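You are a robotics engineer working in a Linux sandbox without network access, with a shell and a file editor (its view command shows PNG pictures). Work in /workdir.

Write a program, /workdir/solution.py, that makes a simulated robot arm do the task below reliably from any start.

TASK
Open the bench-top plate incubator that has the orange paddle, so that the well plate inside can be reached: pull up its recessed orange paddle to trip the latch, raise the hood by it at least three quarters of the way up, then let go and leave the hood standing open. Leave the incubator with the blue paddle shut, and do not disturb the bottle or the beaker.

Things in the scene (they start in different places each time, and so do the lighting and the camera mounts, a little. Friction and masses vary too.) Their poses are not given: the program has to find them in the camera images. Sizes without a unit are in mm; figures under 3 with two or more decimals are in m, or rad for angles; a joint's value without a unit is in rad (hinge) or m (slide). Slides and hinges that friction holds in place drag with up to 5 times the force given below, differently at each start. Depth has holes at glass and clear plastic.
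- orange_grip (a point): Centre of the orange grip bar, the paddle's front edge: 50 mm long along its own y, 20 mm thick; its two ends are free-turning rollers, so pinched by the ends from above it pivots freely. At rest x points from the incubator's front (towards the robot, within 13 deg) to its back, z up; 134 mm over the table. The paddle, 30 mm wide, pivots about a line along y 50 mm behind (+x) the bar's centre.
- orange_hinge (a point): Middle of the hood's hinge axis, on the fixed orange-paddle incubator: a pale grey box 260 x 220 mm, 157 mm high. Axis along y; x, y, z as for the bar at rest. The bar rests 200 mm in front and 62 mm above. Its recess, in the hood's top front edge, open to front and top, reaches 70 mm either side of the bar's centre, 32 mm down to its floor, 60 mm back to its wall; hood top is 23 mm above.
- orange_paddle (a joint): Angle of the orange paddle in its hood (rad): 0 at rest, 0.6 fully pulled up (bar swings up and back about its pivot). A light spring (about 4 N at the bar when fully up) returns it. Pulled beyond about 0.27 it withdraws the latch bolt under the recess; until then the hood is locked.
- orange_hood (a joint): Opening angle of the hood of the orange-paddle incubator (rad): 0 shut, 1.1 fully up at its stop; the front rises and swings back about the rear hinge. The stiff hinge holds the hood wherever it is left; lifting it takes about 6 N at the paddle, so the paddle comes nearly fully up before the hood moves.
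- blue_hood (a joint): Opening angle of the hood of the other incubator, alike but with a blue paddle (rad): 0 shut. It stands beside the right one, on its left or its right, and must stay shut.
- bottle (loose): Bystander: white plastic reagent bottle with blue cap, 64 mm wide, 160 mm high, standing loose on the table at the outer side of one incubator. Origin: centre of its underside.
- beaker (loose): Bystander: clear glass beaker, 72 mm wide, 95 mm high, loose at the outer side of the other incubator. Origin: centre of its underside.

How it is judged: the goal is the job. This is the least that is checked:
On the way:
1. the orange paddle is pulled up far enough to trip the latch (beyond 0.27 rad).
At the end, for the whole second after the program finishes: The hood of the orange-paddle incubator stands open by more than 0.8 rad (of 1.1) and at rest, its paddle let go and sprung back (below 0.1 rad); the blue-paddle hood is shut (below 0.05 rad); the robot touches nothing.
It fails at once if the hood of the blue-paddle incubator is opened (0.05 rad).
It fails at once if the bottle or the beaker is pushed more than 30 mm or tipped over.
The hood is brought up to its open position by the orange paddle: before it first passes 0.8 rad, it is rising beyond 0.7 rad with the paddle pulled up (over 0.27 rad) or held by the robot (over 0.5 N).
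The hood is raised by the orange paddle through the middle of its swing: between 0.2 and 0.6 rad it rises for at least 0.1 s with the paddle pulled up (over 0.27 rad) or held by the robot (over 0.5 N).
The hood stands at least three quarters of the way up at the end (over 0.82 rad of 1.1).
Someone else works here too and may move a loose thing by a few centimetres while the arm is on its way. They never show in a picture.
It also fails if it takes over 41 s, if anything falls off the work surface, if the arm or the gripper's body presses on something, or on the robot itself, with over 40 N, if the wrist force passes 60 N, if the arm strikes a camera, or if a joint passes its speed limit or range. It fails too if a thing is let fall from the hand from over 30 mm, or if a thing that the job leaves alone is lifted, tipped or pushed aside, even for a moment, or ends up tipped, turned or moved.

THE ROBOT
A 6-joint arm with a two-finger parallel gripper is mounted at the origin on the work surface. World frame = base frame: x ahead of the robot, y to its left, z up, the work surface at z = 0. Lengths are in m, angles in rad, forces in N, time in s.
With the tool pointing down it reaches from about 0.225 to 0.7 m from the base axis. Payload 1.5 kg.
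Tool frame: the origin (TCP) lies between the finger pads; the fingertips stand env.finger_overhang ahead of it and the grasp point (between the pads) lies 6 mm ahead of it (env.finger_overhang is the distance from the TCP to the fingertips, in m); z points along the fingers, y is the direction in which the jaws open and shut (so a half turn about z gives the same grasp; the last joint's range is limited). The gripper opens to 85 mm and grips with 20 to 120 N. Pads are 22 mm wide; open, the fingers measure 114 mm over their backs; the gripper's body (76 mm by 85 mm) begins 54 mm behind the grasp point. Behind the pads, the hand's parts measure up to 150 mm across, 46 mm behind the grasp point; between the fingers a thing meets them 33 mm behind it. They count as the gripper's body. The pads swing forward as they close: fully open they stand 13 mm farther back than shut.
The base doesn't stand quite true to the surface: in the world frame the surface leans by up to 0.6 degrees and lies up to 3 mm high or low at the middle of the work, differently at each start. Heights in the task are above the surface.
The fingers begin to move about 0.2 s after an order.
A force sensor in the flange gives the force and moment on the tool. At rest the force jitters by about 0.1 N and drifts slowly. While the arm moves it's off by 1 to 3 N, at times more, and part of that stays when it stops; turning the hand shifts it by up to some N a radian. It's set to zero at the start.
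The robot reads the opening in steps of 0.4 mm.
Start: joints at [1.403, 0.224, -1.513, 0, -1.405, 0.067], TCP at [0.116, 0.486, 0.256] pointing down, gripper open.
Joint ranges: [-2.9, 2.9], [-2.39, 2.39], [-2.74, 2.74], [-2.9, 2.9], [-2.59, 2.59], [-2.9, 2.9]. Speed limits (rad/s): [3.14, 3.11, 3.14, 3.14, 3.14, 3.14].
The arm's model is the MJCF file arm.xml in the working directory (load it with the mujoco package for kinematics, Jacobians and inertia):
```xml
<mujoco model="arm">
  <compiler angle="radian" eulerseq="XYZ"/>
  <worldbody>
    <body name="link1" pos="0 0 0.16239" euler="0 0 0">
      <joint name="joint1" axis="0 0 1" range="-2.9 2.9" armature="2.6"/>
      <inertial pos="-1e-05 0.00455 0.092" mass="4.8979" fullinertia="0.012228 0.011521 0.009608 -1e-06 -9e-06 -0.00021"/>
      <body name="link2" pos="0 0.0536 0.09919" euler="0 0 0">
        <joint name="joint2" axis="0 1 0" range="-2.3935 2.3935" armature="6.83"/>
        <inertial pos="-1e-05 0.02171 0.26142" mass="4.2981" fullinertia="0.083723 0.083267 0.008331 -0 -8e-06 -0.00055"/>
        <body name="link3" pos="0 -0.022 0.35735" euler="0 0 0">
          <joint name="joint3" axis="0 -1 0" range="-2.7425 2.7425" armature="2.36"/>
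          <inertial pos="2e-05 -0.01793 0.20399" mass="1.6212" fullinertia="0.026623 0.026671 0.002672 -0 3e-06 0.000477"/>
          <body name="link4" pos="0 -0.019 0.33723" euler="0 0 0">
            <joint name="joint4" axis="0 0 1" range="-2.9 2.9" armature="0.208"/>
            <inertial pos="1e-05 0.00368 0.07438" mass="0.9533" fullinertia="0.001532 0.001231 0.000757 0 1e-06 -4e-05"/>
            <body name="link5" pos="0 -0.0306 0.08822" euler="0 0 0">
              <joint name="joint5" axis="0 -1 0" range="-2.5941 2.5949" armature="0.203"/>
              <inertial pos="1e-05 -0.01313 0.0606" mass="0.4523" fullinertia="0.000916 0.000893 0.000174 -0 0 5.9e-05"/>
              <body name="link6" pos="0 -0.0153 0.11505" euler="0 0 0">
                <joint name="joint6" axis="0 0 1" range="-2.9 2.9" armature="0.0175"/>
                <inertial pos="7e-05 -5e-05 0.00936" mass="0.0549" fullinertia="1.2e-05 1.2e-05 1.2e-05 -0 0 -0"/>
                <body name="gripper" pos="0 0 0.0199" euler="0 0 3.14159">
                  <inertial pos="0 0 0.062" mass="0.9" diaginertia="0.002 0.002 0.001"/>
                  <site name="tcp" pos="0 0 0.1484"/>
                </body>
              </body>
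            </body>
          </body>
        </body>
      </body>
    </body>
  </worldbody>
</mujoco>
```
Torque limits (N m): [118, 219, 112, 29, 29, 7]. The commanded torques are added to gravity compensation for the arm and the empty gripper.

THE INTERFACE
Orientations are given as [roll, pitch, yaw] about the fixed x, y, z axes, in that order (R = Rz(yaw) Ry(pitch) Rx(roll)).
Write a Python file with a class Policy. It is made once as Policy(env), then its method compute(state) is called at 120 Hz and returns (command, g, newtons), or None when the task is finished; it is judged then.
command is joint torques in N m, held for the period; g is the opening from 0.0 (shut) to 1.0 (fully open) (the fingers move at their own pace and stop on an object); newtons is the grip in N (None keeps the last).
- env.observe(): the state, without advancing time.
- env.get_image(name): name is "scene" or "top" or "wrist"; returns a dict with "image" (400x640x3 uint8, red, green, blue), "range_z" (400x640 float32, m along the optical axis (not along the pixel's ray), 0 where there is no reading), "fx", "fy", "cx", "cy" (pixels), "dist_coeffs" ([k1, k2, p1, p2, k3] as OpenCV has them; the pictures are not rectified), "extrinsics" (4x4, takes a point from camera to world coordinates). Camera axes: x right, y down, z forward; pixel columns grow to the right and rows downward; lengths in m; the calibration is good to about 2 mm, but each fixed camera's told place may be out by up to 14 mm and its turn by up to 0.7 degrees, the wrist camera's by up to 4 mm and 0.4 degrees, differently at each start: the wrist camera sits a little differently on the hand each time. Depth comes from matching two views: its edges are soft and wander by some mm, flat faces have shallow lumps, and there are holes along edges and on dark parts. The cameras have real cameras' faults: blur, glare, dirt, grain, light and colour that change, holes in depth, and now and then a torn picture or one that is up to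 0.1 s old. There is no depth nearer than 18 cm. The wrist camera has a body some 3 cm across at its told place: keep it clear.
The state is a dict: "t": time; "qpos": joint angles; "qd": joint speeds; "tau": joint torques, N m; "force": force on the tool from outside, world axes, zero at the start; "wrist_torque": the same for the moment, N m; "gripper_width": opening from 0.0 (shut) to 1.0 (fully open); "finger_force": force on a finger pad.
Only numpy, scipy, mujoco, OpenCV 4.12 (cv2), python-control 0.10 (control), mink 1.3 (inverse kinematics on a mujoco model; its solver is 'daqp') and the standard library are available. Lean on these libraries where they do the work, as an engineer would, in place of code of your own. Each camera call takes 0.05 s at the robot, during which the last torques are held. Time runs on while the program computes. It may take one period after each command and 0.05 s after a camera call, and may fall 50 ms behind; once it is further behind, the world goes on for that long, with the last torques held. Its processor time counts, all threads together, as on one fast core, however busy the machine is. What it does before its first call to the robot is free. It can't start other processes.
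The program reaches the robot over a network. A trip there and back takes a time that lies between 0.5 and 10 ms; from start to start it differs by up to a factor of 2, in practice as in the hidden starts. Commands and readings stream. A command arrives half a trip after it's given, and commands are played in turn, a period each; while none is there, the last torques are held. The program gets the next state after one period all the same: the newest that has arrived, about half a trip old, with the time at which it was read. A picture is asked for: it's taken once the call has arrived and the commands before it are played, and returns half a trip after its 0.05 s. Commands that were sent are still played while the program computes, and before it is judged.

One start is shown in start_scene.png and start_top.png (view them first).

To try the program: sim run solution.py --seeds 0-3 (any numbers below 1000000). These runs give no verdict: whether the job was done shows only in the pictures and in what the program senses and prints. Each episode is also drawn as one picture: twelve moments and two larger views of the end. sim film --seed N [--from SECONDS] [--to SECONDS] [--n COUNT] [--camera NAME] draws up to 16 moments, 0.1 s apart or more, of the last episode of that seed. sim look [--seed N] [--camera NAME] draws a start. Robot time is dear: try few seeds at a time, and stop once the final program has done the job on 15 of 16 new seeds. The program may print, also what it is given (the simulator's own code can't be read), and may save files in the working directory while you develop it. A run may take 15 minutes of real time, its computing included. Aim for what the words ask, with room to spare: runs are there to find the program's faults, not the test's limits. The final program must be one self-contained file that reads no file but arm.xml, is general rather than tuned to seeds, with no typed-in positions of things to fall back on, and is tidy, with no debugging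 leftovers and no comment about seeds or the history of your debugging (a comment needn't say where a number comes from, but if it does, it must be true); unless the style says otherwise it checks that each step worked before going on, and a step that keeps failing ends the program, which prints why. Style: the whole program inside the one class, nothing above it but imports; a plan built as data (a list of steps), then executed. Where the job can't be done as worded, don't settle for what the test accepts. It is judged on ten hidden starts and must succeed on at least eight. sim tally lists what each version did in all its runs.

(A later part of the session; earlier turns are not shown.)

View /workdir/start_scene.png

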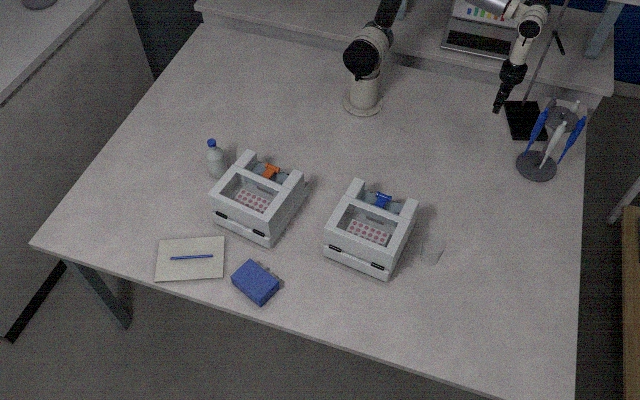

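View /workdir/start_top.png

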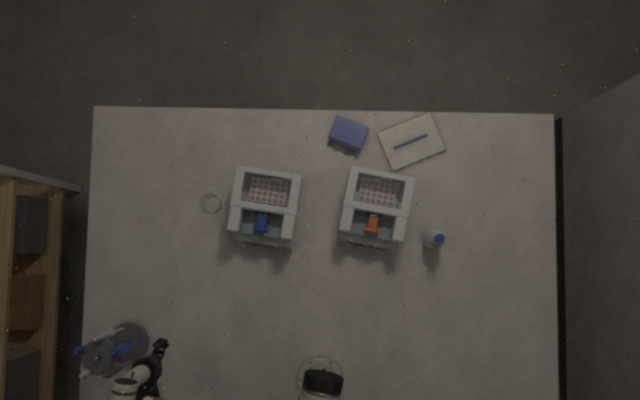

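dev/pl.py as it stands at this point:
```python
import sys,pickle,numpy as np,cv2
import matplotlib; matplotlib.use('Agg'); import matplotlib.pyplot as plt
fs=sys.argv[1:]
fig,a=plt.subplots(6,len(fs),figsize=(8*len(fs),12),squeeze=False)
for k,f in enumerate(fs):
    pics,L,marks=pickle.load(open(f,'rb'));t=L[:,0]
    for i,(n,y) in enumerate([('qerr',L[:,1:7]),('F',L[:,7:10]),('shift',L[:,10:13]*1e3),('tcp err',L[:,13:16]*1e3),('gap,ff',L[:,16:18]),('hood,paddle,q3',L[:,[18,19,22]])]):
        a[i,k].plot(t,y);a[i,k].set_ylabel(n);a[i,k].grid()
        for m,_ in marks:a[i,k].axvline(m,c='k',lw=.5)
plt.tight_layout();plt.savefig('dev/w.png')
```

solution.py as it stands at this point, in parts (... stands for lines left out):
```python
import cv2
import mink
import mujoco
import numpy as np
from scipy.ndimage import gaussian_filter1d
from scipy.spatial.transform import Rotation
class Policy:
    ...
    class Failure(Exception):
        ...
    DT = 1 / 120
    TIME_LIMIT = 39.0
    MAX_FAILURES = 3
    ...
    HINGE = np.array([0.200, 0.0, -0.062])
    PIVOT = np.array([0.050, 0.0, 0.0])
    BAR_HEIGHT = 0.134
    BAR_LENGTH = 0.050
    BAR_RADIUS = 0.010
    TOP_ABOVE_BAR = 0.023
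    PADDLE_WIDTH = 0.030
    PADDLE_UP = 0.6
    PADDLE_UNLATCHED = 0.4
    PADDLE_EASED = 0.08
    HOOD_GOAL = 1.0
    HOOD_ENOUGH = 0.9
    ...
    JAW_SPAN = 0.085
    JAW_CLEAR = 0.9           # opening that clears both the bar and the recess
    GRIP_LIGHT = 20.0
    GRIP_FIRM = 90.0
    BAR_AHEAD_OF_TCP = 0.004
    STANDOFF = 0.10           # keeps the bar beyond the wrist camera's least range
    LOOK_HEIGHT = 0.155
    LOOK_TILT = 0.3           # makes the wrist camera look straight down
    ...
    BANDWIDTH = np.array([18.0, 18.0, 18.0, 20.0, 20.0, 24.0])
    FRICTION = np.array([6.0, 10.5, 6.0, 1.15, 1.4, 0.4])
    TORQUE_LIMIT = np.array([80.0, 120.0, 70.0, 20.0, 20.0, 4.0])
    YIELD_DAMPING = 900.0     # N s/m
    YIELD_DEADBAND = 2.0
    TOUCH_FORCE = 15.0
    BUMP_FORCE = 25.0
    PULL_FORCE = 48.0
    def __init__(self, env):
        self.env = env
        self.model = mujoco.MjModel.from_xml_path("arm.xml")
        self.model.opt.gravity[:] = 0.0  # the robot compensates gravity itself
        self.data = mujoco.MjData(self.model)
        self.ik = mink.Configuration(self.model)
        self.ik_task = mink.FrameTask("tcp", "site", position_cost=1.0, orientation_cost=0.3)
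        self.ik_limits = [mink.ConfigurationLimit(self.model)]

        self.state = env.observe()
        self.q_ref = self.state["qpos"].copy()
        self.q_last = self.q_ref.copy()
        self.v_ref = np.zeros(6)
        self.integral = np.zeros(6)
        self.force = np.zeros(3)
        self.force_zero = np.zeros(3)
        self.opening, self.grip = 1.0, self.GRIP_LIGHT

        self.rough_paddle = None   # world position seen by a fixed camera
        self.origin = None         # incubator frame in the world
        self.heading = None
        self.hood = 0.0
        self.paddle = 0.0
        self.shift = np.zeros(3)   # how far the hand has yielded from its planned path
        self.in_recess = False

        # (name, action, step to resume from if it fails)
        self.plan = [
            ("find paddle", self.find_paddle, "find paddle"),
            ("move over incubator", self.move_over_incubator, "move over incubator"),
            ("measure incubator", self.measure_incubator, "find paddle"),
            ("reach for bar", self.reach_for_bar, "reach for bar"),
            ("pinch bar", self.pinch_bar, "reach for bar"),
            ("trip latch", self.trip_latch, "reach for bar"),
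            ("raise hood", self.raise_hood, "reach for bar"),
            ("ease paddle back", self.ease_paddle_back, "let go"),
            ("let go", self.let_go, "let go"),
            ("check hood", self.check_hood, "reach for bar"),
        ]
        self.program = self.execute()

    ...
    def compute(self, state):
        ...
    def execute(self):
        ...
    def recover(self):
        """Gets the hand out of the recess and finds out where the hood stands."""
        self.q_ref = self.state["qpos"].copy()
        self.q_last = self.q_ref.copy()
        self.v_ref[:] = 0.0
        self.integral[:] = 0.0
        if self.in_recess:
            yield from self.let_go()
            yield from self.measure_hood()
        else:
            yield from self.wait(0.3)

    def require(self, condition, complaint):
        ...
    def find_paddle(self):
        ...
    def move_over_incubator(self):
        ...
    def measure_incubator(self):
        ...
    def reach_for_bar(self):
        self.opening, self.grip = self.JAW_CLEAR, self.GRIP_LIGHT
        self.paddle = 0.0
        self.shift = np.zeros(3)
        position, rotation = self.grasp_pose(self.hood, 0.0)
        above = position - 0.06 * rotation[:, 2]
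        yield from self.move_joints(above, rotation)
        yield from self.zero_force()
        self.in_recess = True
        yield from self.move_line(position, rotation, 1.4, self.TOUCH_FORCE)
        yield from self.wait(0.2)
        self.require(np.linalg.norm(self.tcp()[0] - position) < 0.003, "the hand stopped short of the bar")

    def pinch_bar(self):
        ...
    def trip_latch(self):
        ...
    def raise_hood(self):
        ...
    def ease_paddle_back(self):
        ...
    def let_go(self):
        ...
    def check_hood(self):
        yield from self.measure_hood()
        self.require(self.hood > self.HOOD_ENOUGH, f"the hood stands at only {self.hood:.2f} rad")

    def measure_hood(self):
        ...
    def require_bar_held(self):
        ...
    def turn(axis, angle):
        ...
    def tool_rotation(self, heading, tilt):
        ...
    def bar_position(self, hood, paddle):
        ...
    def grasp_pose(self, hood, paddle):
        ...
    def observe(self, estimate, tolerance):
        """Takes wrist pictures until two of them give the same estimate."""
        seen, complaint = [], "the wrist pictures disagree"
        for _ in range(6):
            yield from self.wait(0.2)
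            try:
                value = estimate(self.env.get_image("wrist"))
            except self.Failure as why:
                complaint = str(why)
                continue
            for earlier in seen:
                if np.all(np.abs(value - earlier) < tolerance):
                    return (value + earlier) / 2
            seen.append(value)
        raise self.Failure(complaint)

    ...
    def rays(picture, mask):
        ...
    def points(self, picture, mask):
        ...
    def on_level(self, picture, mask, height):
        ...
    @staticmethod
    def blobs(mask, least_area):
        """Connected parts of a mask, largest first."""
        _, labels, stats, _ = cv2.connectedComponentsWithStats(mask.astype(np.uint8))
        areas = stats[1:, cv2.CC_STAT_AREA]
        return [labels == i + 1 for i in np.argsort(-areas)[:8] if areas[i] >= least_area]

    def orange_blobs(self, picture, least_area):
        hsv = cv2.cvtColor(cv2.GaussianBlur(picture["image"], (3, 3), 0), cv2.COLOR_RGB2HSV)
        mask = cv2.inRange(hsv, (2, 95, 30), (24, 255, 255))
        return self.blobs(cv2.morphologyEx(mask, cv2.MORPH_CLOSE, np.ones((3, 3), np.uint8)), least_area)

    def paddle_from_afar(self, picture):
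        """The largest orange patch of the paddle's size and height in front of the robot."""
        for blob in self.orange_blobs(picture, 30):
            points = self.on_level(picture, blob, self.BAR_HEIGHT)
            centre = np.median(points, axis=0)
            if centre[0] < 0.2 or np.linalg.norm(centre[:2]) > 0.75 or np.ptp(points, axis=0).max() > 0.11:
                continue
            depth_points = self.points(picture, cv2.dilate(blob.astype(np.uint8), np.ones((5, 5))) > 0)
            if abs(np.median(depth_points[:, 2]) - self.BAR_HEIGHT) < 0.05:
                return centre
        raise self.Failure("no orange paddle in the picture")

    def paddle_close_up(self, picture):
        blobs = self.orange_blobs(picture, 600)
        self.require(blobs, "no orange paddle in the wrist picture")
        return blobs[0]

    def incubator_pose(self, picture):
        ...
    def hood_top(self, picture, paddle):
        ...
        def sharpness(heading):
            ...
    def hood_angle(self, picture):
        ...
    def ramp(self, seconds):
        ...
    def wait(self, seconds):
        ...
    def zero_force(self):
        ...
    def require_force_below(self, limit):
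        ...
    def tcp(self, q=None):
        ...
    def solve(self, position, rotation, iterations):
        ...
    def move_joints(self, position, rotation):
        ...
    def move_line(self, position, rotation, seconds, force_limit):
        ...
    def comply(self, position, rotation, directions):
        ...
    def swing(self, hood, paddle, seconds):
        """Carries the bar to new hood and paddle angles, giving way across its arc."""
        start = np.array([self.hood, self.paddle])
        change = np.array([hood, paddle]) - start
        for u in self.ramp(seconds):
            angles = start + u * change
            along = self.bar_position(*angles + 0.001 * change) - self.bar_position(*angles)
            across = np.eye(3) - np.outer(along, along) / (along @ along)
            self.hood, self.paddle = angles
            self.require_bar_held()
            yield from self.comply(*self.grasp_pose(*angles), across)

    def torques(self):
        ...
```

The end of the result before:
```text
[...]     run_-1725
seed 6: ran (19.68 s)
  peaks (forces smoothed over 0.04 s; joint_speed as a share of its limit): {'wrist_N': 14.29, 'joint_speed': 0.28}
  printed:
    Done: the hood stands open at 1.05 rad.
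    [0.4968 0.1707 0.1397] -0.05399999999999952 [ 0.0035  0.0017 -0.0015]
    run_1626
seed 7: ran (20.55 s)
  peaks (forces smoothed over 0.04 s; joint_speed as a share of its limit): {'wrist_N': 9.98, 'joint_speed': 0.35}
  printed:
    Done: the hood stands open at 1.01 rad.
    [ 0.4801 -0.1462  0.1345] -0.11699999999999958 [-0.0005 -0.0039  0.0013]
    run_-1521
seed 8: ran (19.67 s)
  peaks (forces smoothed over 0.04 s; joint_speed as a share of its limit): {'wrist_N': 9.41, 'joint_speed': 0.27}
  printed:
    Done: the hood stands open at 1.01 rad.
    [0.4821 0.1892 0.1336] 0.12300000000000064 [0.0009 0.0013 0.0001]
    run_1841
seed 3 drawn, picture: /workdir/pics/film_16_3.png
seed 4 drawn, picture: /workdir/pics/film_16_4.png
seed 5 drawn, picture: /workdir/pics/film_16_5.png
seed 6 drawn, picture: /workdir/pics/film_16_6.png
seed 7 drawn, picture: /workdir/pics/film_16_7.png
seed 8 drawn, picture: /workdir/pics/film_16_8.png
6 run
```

```bash
cd /workdir; python dev/pl.py dev/run_1626.pkl dev/run_1809.pkl; cat > dev/m.py <<'E'
import sys,pickle,glob,numpy as np,cv2;sys.path.insert(0,'.')
from solution import Policy
np.set_printoptions(precision=4,suppress=True)
class E:
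    def observe(s): return {'qpos':np.zeros(6)}
P=Policy(E());ims=[]
for f in sorted(glob.glob('dev/run_*.pkl')):
    pics,L,marks=pickle.load(open(f,'rb'));p=pics[1]
    r=P.incubator_pose(p);b=P.paddle_close_up(p)
    o=(P.on_level(p,b,r[2])-r[:3])@P.turn('z',r[3]);ro=o[(abs(o[:,1])>.018)]
    hs=lambda p,b:np.percentile(cv2.cvtColor(p['image'],cv2.COLOR_RGB2HSV)[b],[5,50,95],axis=0).T.astype(int).tolist()
    print(f,len(pics),np.ptp(np.percentile(ro[:,0],[2,98])).round(4),np.ptp(np.percentile(o[:,1],[.5,99.5])).round(4),hs(p,b),hs(pics[-1],P.paddle_close_up(pics[-1])), P.orange_blobs(pics[0],30)[0].sum())
    ims.append(np.hstack([p['image'][120:330,220:520,::-1],pics[-1]['image'][120:330,220:520,::-1]]))
while len(ims)%3: ims.append(ims[0]*0)
cv2.imwrite('dev/v.png',np.vstack([np.hstack(ims[i:i+3]) for i in range(0,len(ims),3)]))
E
python dev/m.py
```

View /workdir/dev/w.png

View /workdir/dev/v.png

```text
dev/run_-1521.pkl 5 0.0162 0.0472 [[11, 12, 12], [109, 140, 149], [99, 148, 162]] [[10, 12, 12], [109, 139, 149], [86, 151, 162]] 11751
dev/run_-1678.pkl 5 0.0172 0.0486 [[9, 10, 10], [118, 151, 173], [70, 109, 116]] [[8, 10, 10], [113, 151, 167], [72, 110, 143]] 3169
dev/run_-1725.pkl 5 0.0175 0.0488 [[8, 9, 9], [117, 169, 182], [72, 117, 123]] [[7, 9, 9], [111, 164, 179], [67, 109, 141]] 167
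dev/run_-1961.pkl 5 0.0176 0.0492 [[9, 10, 10], [116, 155, 168], [98, 158, 169]] [[9, 10, 10], [114, 160, 172], [84, 147, 160]] 10344
dev/run_1626.pkl 5 0.0162 0.048 [[9, 10, 11], [101, 140, 156], [110, 170, 188]] [[9, 10, 11], [98, 133, 157], [101, 156, 198]] 9882
dev/run_1799.pkl 5 0.0168 0.0481 [[11, 13, 13], [115, 143, 158], [171, 241, 247]] [[10, 13, 17], [108, 131, 149], [156, 235, 255]] 4609
dev/run_1809.pkl 7 0.0177 0.0495 [[11, 11, 11], [116, 159, 166], [112, 165, 175]] [[11, 11, 11], [110, 156, 165], [111, 141, 171]] 7418
dev/run_1841.pkl 5 0.0173 0.0482 [[9, 10, 11], [118, 154, 166], [101, 160, 169]] [[9, 10, 11], [108, 146, 162], [106, 162, 213]] 4921
dev/run_1921.pkl 5 0.0168 0.0484 [[9, 9, 10], [117, 156, 173], [103, 158, 168]] [[8, 9, 10], [110, 150, 175], [109, 158, 226]] 11729
```

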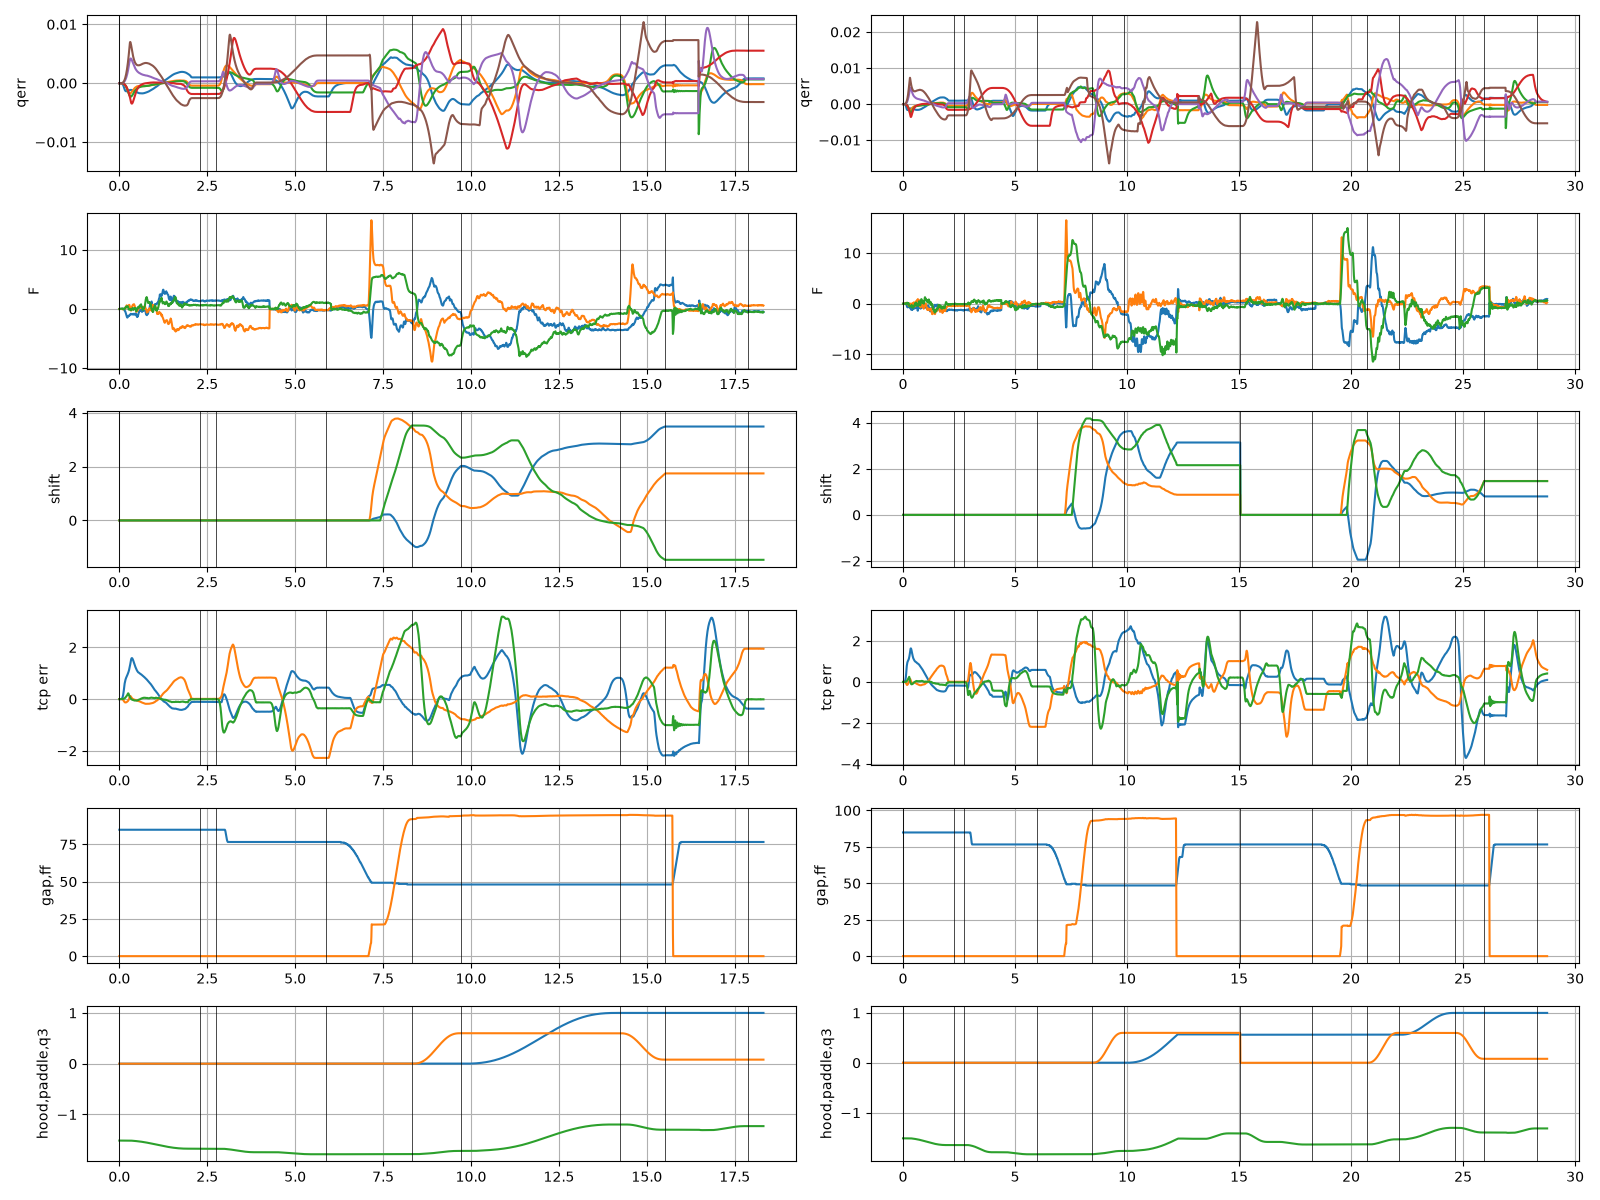

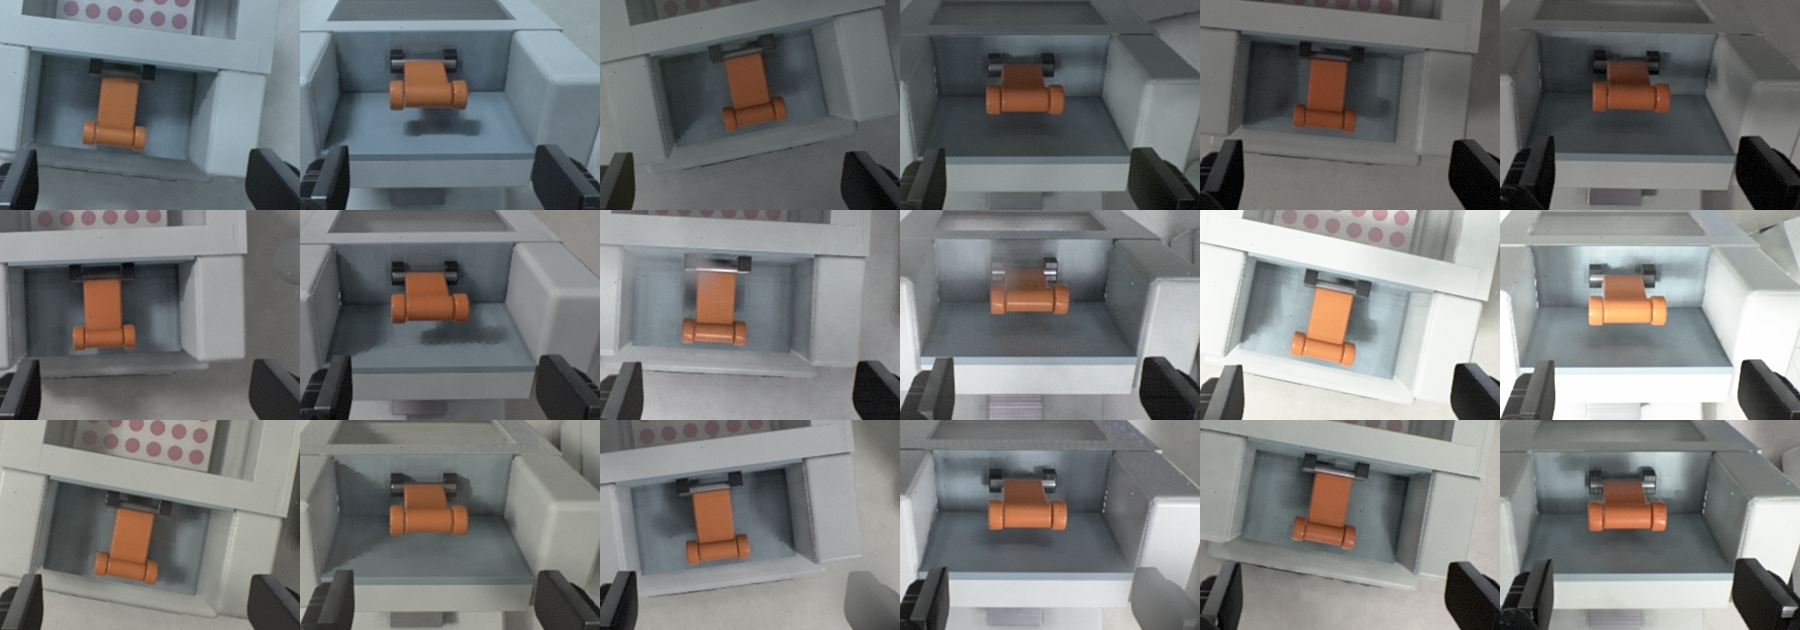

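```bash
cd /workdir; python - <<'E'
s=open('solution.py').read()
def rep(a,b):
    global s
    assert s.count(a)==1,a
    s=s.replace(a,b)
rep('''        """Takes wrist pictures until two of them give the same estimate."""
        seen, complaint = [], "the wrist pictures disagree"
        for _ in range(6):
''','''        """Takes wrist pictures until two give the same estimate, sidestepping dirt or glare."""
        seen, complaint = [], "the wrist pictures disagree"
        for sidestep in (0.0, 0.0, 0.0, 0.04, 0.0, 0.0, -0.08, 0.0, 0.0):
            if sidestep:
                position, rotation = self.tcp(self.q_ref)
                yield from self.move_line(position + sidestep * rotation[:, 1], rotation, 0.8, self.BUMP_FORCE)
''')
rep("def orange_blobs(self, picture, least_area):","def orange_blobs(self, picture, least_saturation, least_area):")
rep("(2, 95, 30), (24, 255, 255)","(2, least_saturation, 30), (22, 255, 255)")
rep("self.orange_blobs(picture, 30)","self.orange_blobs(picture, 90, 30)")
rep("self.orange_blobs(picture, 600)","self.orange_blobs(picture, 65, 600)")
rep("np.argsort(-areas)[:8]","np.argsort(-areas)")
rep('position) < 0.003, "the hand stopped','position) < 0.005, "the hand stopped')
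rep("np.outer(along, along) / (along @ along)","np.outer(along, along) / max(along @ along, 1e-18)")
rep('''("check hood", self.check_hood, "reach for bar"),''','''("check hood", self.check_hood, "reach for bar"),''')
rep('''            ("check hood",''','''            ("look at hood", self.measure_hood, "look at hood"),
            ("check hood",''')
rep('''        yield from self.measure_hood()
        self.require(self.hood > self.HOOD_ENOUGH, f"the hood stands at only {self.hood:.2f} rad")
''','''        yield from self.measure_hood()
        self.require(self.hood > self.HOOD_ENOUGH, f"the hood stands at only {self.hood:.2f} rad")
''')
rep('''            ("look at hood", self.measure_hood, "look at hood"),
''','')
open('solution.py','w').write(s)
E
sed -i 's/P.orange_blobs(pics\[0\],30)\[0\].sum()/P.paddle_from_afar(pics[0]),r/; s/,hs(p,b),hs(pics\[-1\],P.paddle_close_up(pics\[-1\]))//' dev/m.py; python dev/m.py
cat > dev/sm.py <<'E'
import sys,pickle,glob,numpy as np,cv2;sys.path.insert(0,'.')
from solution import Policy
np.set_printoptions(precision=1,suppress=True)
class E:
    def observe(s): return {'qpos':np.zeros(6)}
P=Policy(E());rng=np.random.default_rng(0);v,u=np.mgrid[:400,:640]
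for f in sorted(glob.glob('dev/run_*.pkl')):
    p=pickle.load(open(f,'rb'))[0][1];r=P.incubator_pose(p);c=np.argwhere(P.paddle_close_up(p)).mean(0);out=[]
    for k in range(6):
        d=c+[15,0]+rng.uniform(-30,30,2);a=(.7*np.exp(-((v-d[0])**2+(u-d[1])**2)/2/22**2))[...,None]
        q=dict(p,image=(p['image']*(1-a)+190*a).astype(np.uint8))
        try: out.append(round(np.abs(P.incubator_pose(q)-r)[:3].max()*1e3,1))
        except P.Failure: out.append('rej')
    print(*out)
E
python dev/sm.py
cat solution.py dev/tail.py - > dev/blind.py <<'E'
_C=Policy
class Policy(_C):
    n=0
    def paddle_close_up(s,p):
        s.n+=1
        s.require(s.n in(7,8) or s.n>14,'blinded')
        return super().paddle_close_up(p)
E
sim run dev/blind.py --seeds 9
```

```text
dev/run_-1521.pkl 5 0.0177 0.0485 [ 0.5037 -0.1523  0.134 ] [ 0.4801 -0.1462  0.1345 -0.114 ]
dev/run_-1678.pkl 5 0.0182 0.0499 [ 0.4886 -0.1678  0.134 ] [ 0.4823 -0.1941  0.1336  0.2   ]
dev/run_-1725.pkl 5 0.0183 0.0499 [ 0.4772 -0.1745  0.134 ] [ 0.467  -0.1746  0.1307 -0.096 ]
dev/run_-1961.pkl 5 0.0188 0.0504 [ 0.4823 -0.1961  0.134 ] [ 0.465  -0.1815  0.1313  0.038 ]
dev/run_1626.pkl 5 0.0177 0.049 [0.5068 0.1628 0.134 ] [ 0.4968  0.1708  0.1397 -0.052 ]
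dev/run_1799.pkl 5 0.0179 0.0493 [0.529 0.18  0.134] [ 0.5034  0.1809  0.1376 -0.212 ]
dev/run_1809.pkl 7 0.0191 0.051 [0.5101 0.1809 0.134 ] [ 0.4762  0.1787  0.1318 -0.18  ]
dev/run_1841.pkl 5 0.0182 0.0497 [0.5002 0.1842 0.134 ] [0.482  0.1891 0.1336 0.13  ]
dev/run_1921.pkl 5 0.0182 0.0496 [0.5335 0.1921 0.134 ] [ 0.5288  0.192   0.1332 -0.178 ]
rej 0.5 rej rej rej 1.6
rej rej 0.4 rej 0.3 rej
rej 1.2 rej rej 0.3 rej
rej 0.4 rej rej rej 0.8
0.3 rej 1.2 1.5 rej 0.7
0.9 0.2 0.3 0.2 1.4 rej
1.6 rej rej 0.3 0.4 rej
rej rej 0.3 0.7 0.3 0.6
0.4 1.6 rej rej 0.4 2.2
seed 9: ran (26.87 s)
  peaks (forces smoothed over 0.04 s; joint_speed as a share of its limit): {'wrist_N': 9.65, 'joint_speed': 0.35}
  printed:
    Done: the hood stands open at 1.01 rad.
    [ 0.5116 -0.167   0.1346] 0.12300000000000064 [ 0.0016  0.0019 -0.0006]
    run_-1564
seed 9 drawn, picture: /workdir/pics/film_17_9.png
1 run
```

```bash
cd /workdir; sim run solution.py --seeds 100-107
```

```text
seed 100: ran (19.88 s)
  peaks (forces smoothed over 0.04 s; joint_speed as a share of its limit): {'wrist_N': 9.21, 'joint_speed': 0.28}
  printed:
    Done: the hood stands open at 1.01 rad.
seed 101: ran (20.53 s)
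  peaks (forces smoothed over 0.04 s; joint_speed as a share of its limit): {'wrist_N': 10.32, 'joint_speed': 0.36}
  printed:
    Done: the hood stands open at 1.00 rad.
seed 102: ran (19.64 s)
  peaks (forces smoothed over 0.04 s; joint_speed as a share of its limit): {'wrist_N': 11.93, 'joint_speed': 0.27}
  printed:
    Done: the hood stands open at 1.00 rad.
seed 103: ran (20.68 s)
  peaks (forces smoothed over 0.04 s; joint_speed as a share of its limit): {'wrist_N': 8.5, 'joint_speed': 0.36}
  printed:
    Done: the hood stands open at 1.01 rad.
seed 104: ran (19.72 s, 0.05 s of it while the program computed)
  peaks (forces smoothed over 0.04 s; joint_speed as a share of its limit): {'wrist_N': 8.79, 'joint_speed': 0.27}
  printed:
    Done: the hood stands open at 1.01 rad.
seed 105: ran (19.67 s)
  peaks (forces smoothed over 0.04 s; joint_speed as a share of its limit): {'wrist_N': 22.21, 'joint_speed': 0.27}
  printed:
    Done: the hood stands open at 1.04 rad.
seed 106: ran (20.57 s)
  peaks (forces smoothed over 0.04 s; joint_speed as a share of its limit): {'wrist_N': 9.85, 'joint_speed': 0.36}
  printed:
    Done: the hood stands open at 1.01 rad.
seed 107: ran (19.74 s)
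  peaks (forces smoothed over 0.04 s; joint_speed as a share of its limit): {'wrist_N': 9.98, 'joint_speed': 0.29}
  printed:
    Done: the hood stands open at 1.04 rad.
seed 100 drawn, picture: /workdir/pics/film_25_100.png
seed 101 drawn, picture: /workdir/pics/film_25_101.png
seed 102 drawn, picture: /workdir/pics/film_25_102.png
seed 103 drawn, picture: /workdir/pics/film_25_103.png
seed 104 drawn, picture: /workdir/pics/film_25_104.png
seed 105 drawn, picture: /workdir/pics/film_25_105.png
seed 106 drawn, picture: /workdir/pics/film_25_106.png
seed 107 drawn, picture: /workdir/pics/film_25_107.png
8 run
```

```bash
cd /workdir; sim run solution.py --seeds 108-115; sim film --seed 105 --from 5.5 --to 17 --n 12 --camera wrist; python - <<'E'
import cv2,glob,numpy as np
ims=[cv2.resize(cv2.imread(glob.glob('pics/film_*_%d.png'%s)[0])[675:],(660,248),interpolation=cv2.INTER_AREA) for s in range(100,116)]
ims+= [ims[0]*0]*2
cv2.imwrite('dev/v.png',np.vstack([np.hstack(ims[i:i+3]) for i in range(0,18,3)]))
E
sim tally
```

View /workdir/dev/v.png

```text
seed 108: ran (19.67 s)
  peaks (forces smoothed over 0.04 s; joint_speed as a share of its limit): {'wrist_N': 9.85, 'joint_speed': 0.28}
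  printed:
    Done: the hood stands open at 1.00 rad.
seed 109: ran (20.69 s)
  peaks (forces smoothed over 0.04 s; joint_speed as a share of its limit): {'wrist_N': 9.25, 'joint_speed': 0.36}
  printed:
    Done: the hood stands open at 1.00 rad.
seed 110: ran (20.59 s)
  peaks (forces smoothed over 0.04 s; joint_speed as a share of its limit): {'wrist_N': 9.97, 'joint_speed': 0.36}
  printed:
    Done: the hood stands open at 1.00 rad.
seed 111: ran (19.72 s)
  peaks (forces smoothed over 0.04 s; joint_speed as a share of its limit): {'wrist_N': 10.32, 'joint_speed': 0.28}
  printed:
    Done: the hood stands open at 1.00 rad.
seed 112: ran (19.63 s)
  peaks (forces smoothed over 0.04 s; joint_speed as a share of its limit): {'wrist_N': 19.45, 'joint_speed': 0.26}
  printed:
    Done: the hood stands open at 1.02 rad.
seed 113: ran (19.71 s)
  peaks (forces smoothed over 0.04 s; joint_speed as a share of its limit): {'wrist_N': 15.61, 'joint_speed': 0.28}
  printed:
    Done: the hood stands open at 1.01 rad.
seed 114: ran (20.63 s)
  peaks (forces smoothed over 0.04 s; joint_speed as a share of its limit): {'wrist_N': 8.9, 'joint_speed': 0.36}
  printed:
    Done: the hood stands open at 1.00 rad.
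seed 115: ran (20.7 s)
  peaks (forces smoothed over 0.04 s; joint_speed as a share of its limit): {'wrist_N': 9.2, 'joint_speed': 0.36}
  printed:
    Done: the hood stands open at 1.00 rad.
seed 108 drawn, picture: /workdir/pics/film_33_108.png
seed 109 drawn, picture: /workdir/pics/film_33_109.png
seed 110 drawn, picture: /workdir/pics/film_33_110.png
seed 111 drawn, picture: /workdir/pics/film_33_111.png
seed 112 drawn, picture: /workdir/pics/film_33_112.png
seed 113 drawn, picture: /workdir/pics/film_33_113.png
seed 114 drawn, picture: /workdir/pics/film_33_114.png
seed 115 drawn, picture: /workdir/pics/film_33_115.png
8 run
picture: /workdir/pics/part_0_105.png
version 1, dev/cap.py: 4 runs, on seeds 0-3; peak wrist force 0 N, highest fall 0 mm, largest shift of a thing to be left alone 0 mm
version 2, dev/look.py: 3 runs, on seeds 0-2; peak wrist force 1 N, highest fall 0 mm, largest shift of a thing to be left alone 0 mm
version 3, dev/dbg.py: 2 runs, on seeds 0-1; peak wrist force 17 N, highest fall 0 mm, largest shift of a thing to be left alone 0 mm
version 4, dev/slip.py: 1 runs, on seeds 2; peak wrist force 18 N, highest fall 0 mm, largest shift of a thing to be left alone 0 mm
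version 5, dev/dbg.py: 6 runs, on seeds 3-8; peak wrist force 14 N, highest fall 0 mm, largest shift of a thing to be left alone 0 mm
version 6, dev/blind.py: 1 runs, on seeds 9; peak wrist force 10 N, highest fall 0 mm, largest shift of a thing to be left alone 0 mm
version 7, solution.py as it stands: 16 runs, on seeds 100-115; peak wrist force 22 N, highest fall 0 mm, largest shift of a thing to be left alone 0 mm
```

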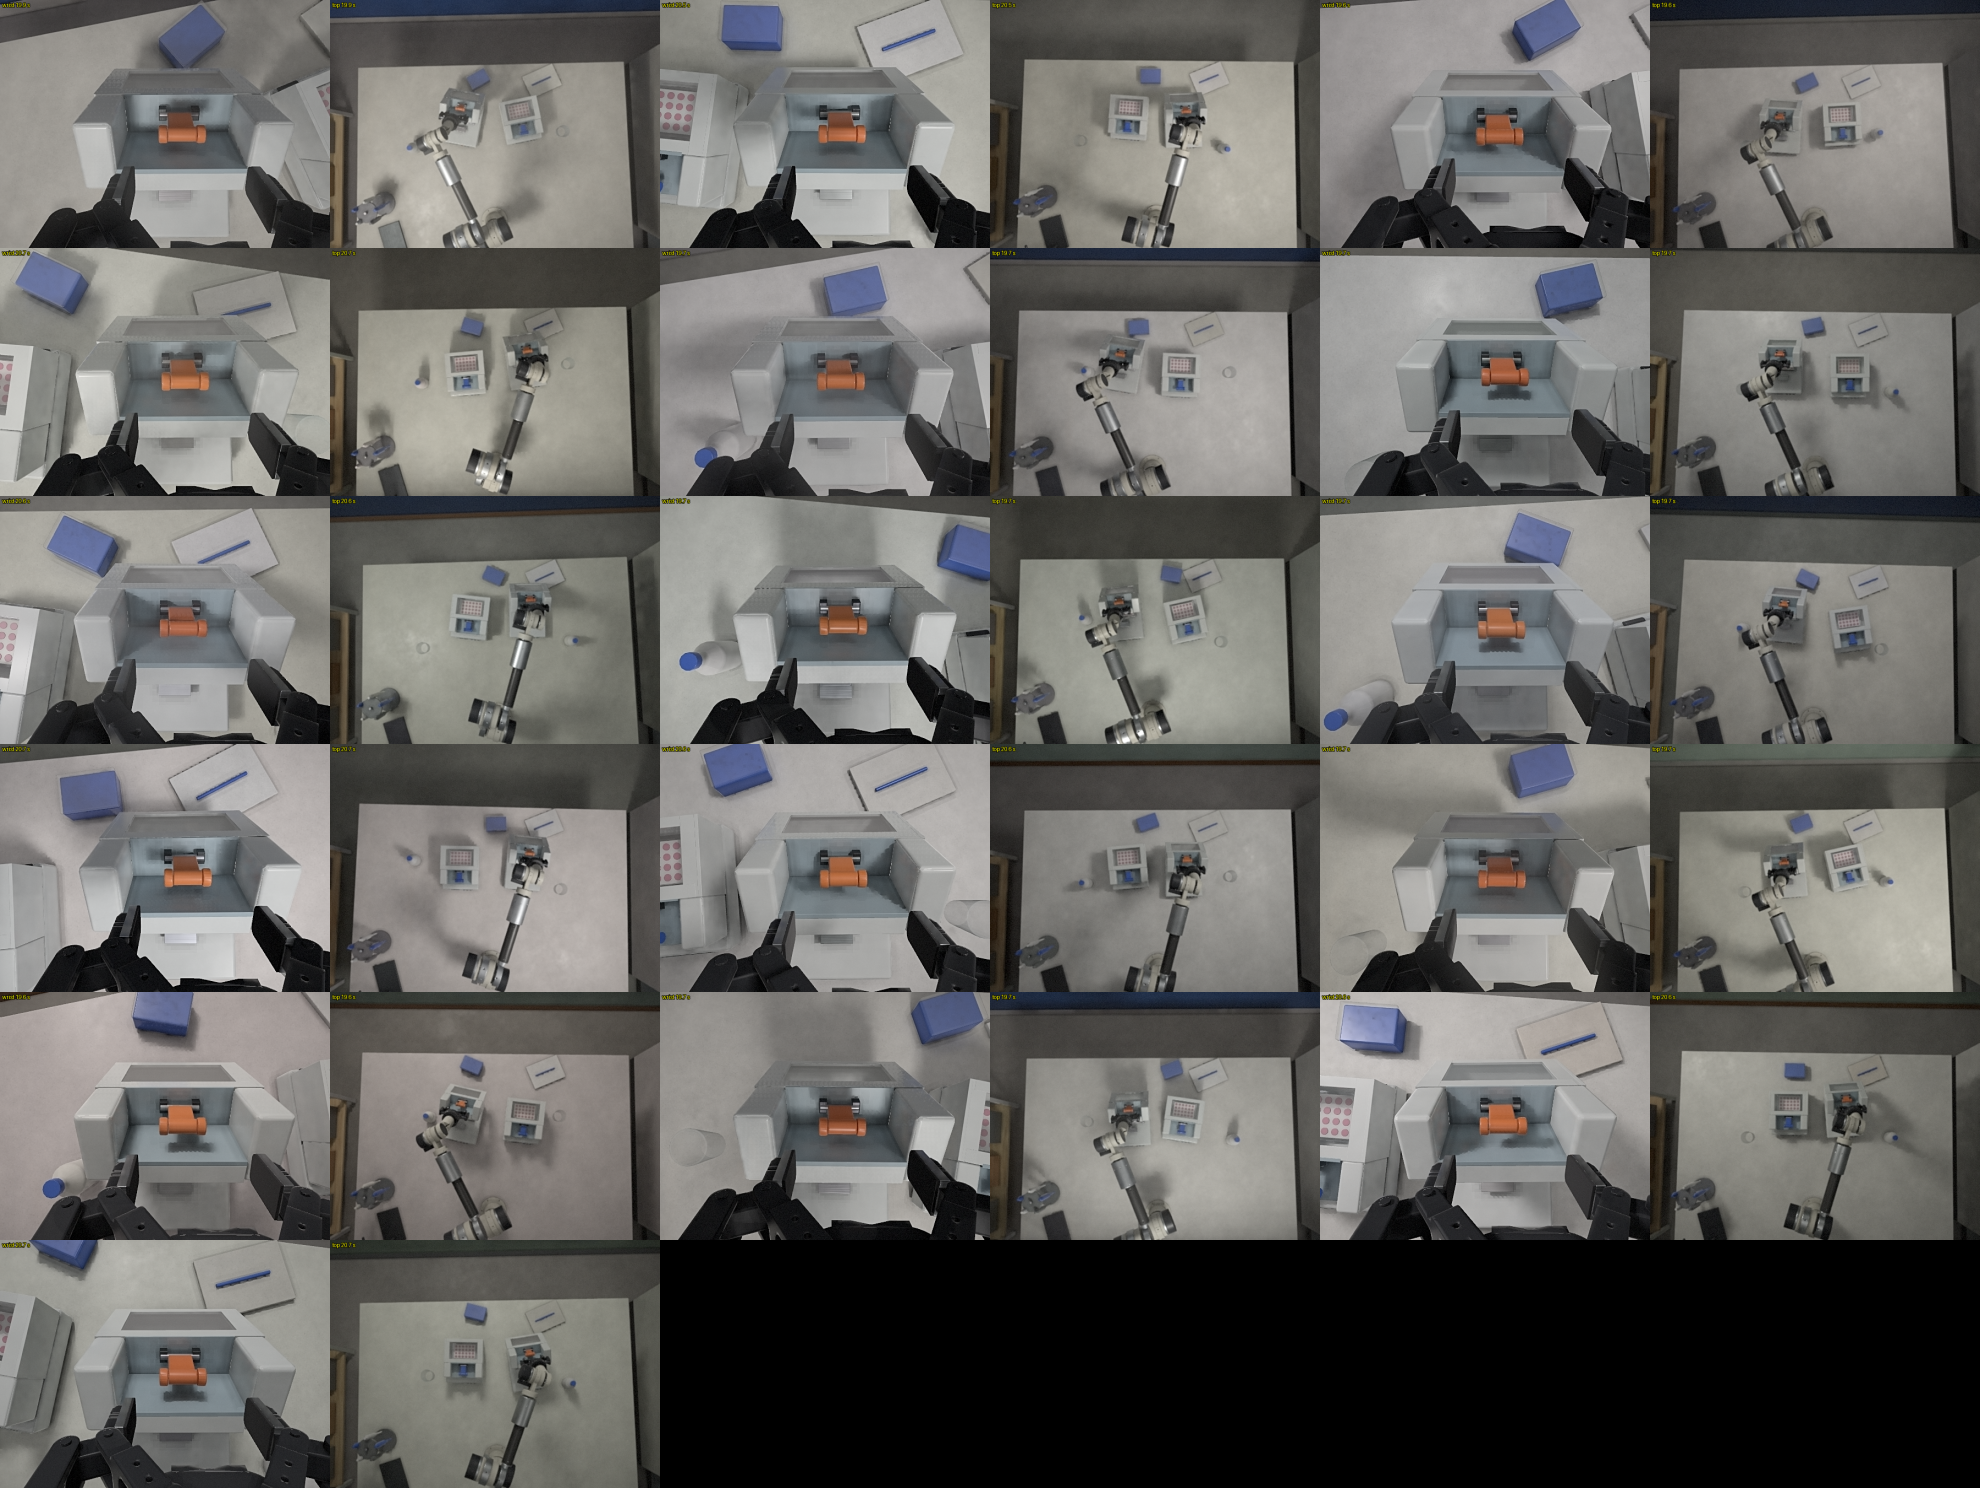

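View /workdir/pics/part_0_105.png

```bash
cd /workdir; grep -n -i -E "seed|debug|pickle|print\(|open\(" solution.py; head -9 solution.py; wc -l solution.py
```

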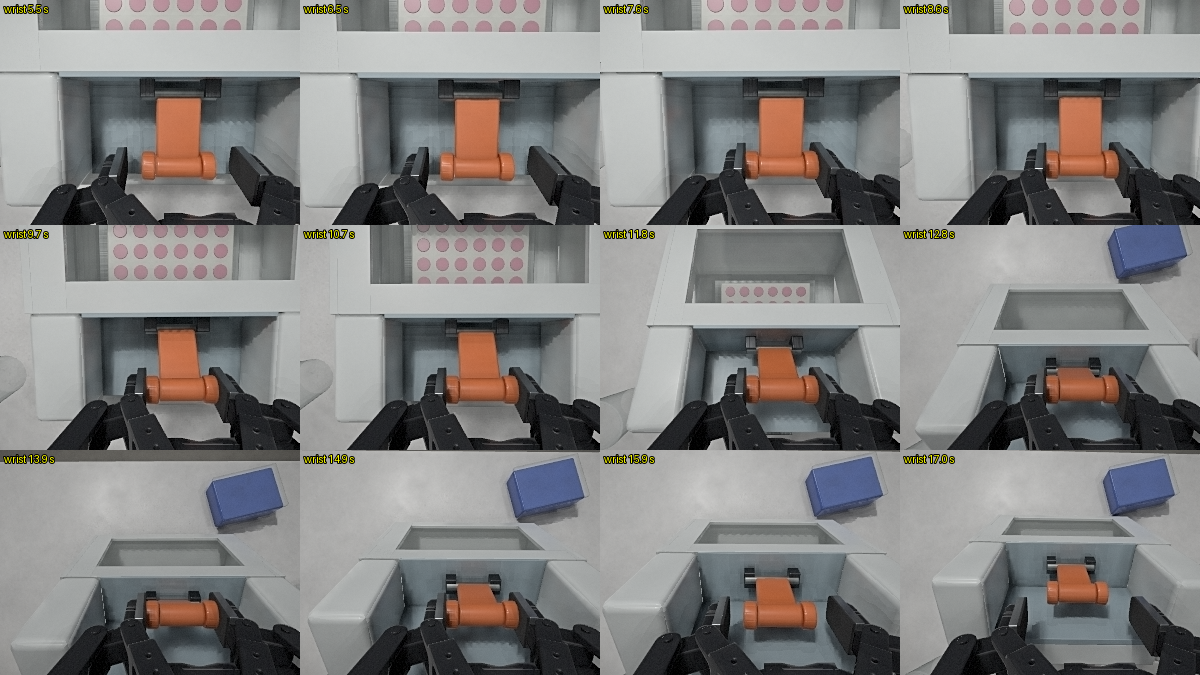

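```text
106:            print("Stopped: out of time.")
123:                print(f"Step '{name}' failed: {why}.")
128:                    print(f"Stopped: could not recover, {why}.")
131:                    print("Stopped: too many failures.")
134:        print(f"Done: the hood stands open at {self.hood:.2f} rad.")
import cv2
import mink
import mujoco
import numpy as np
from scipy.ndimage import gaussian_filter1d
from scipy.spatial.transform import Rotation


class Policy:
470 solution.py
```

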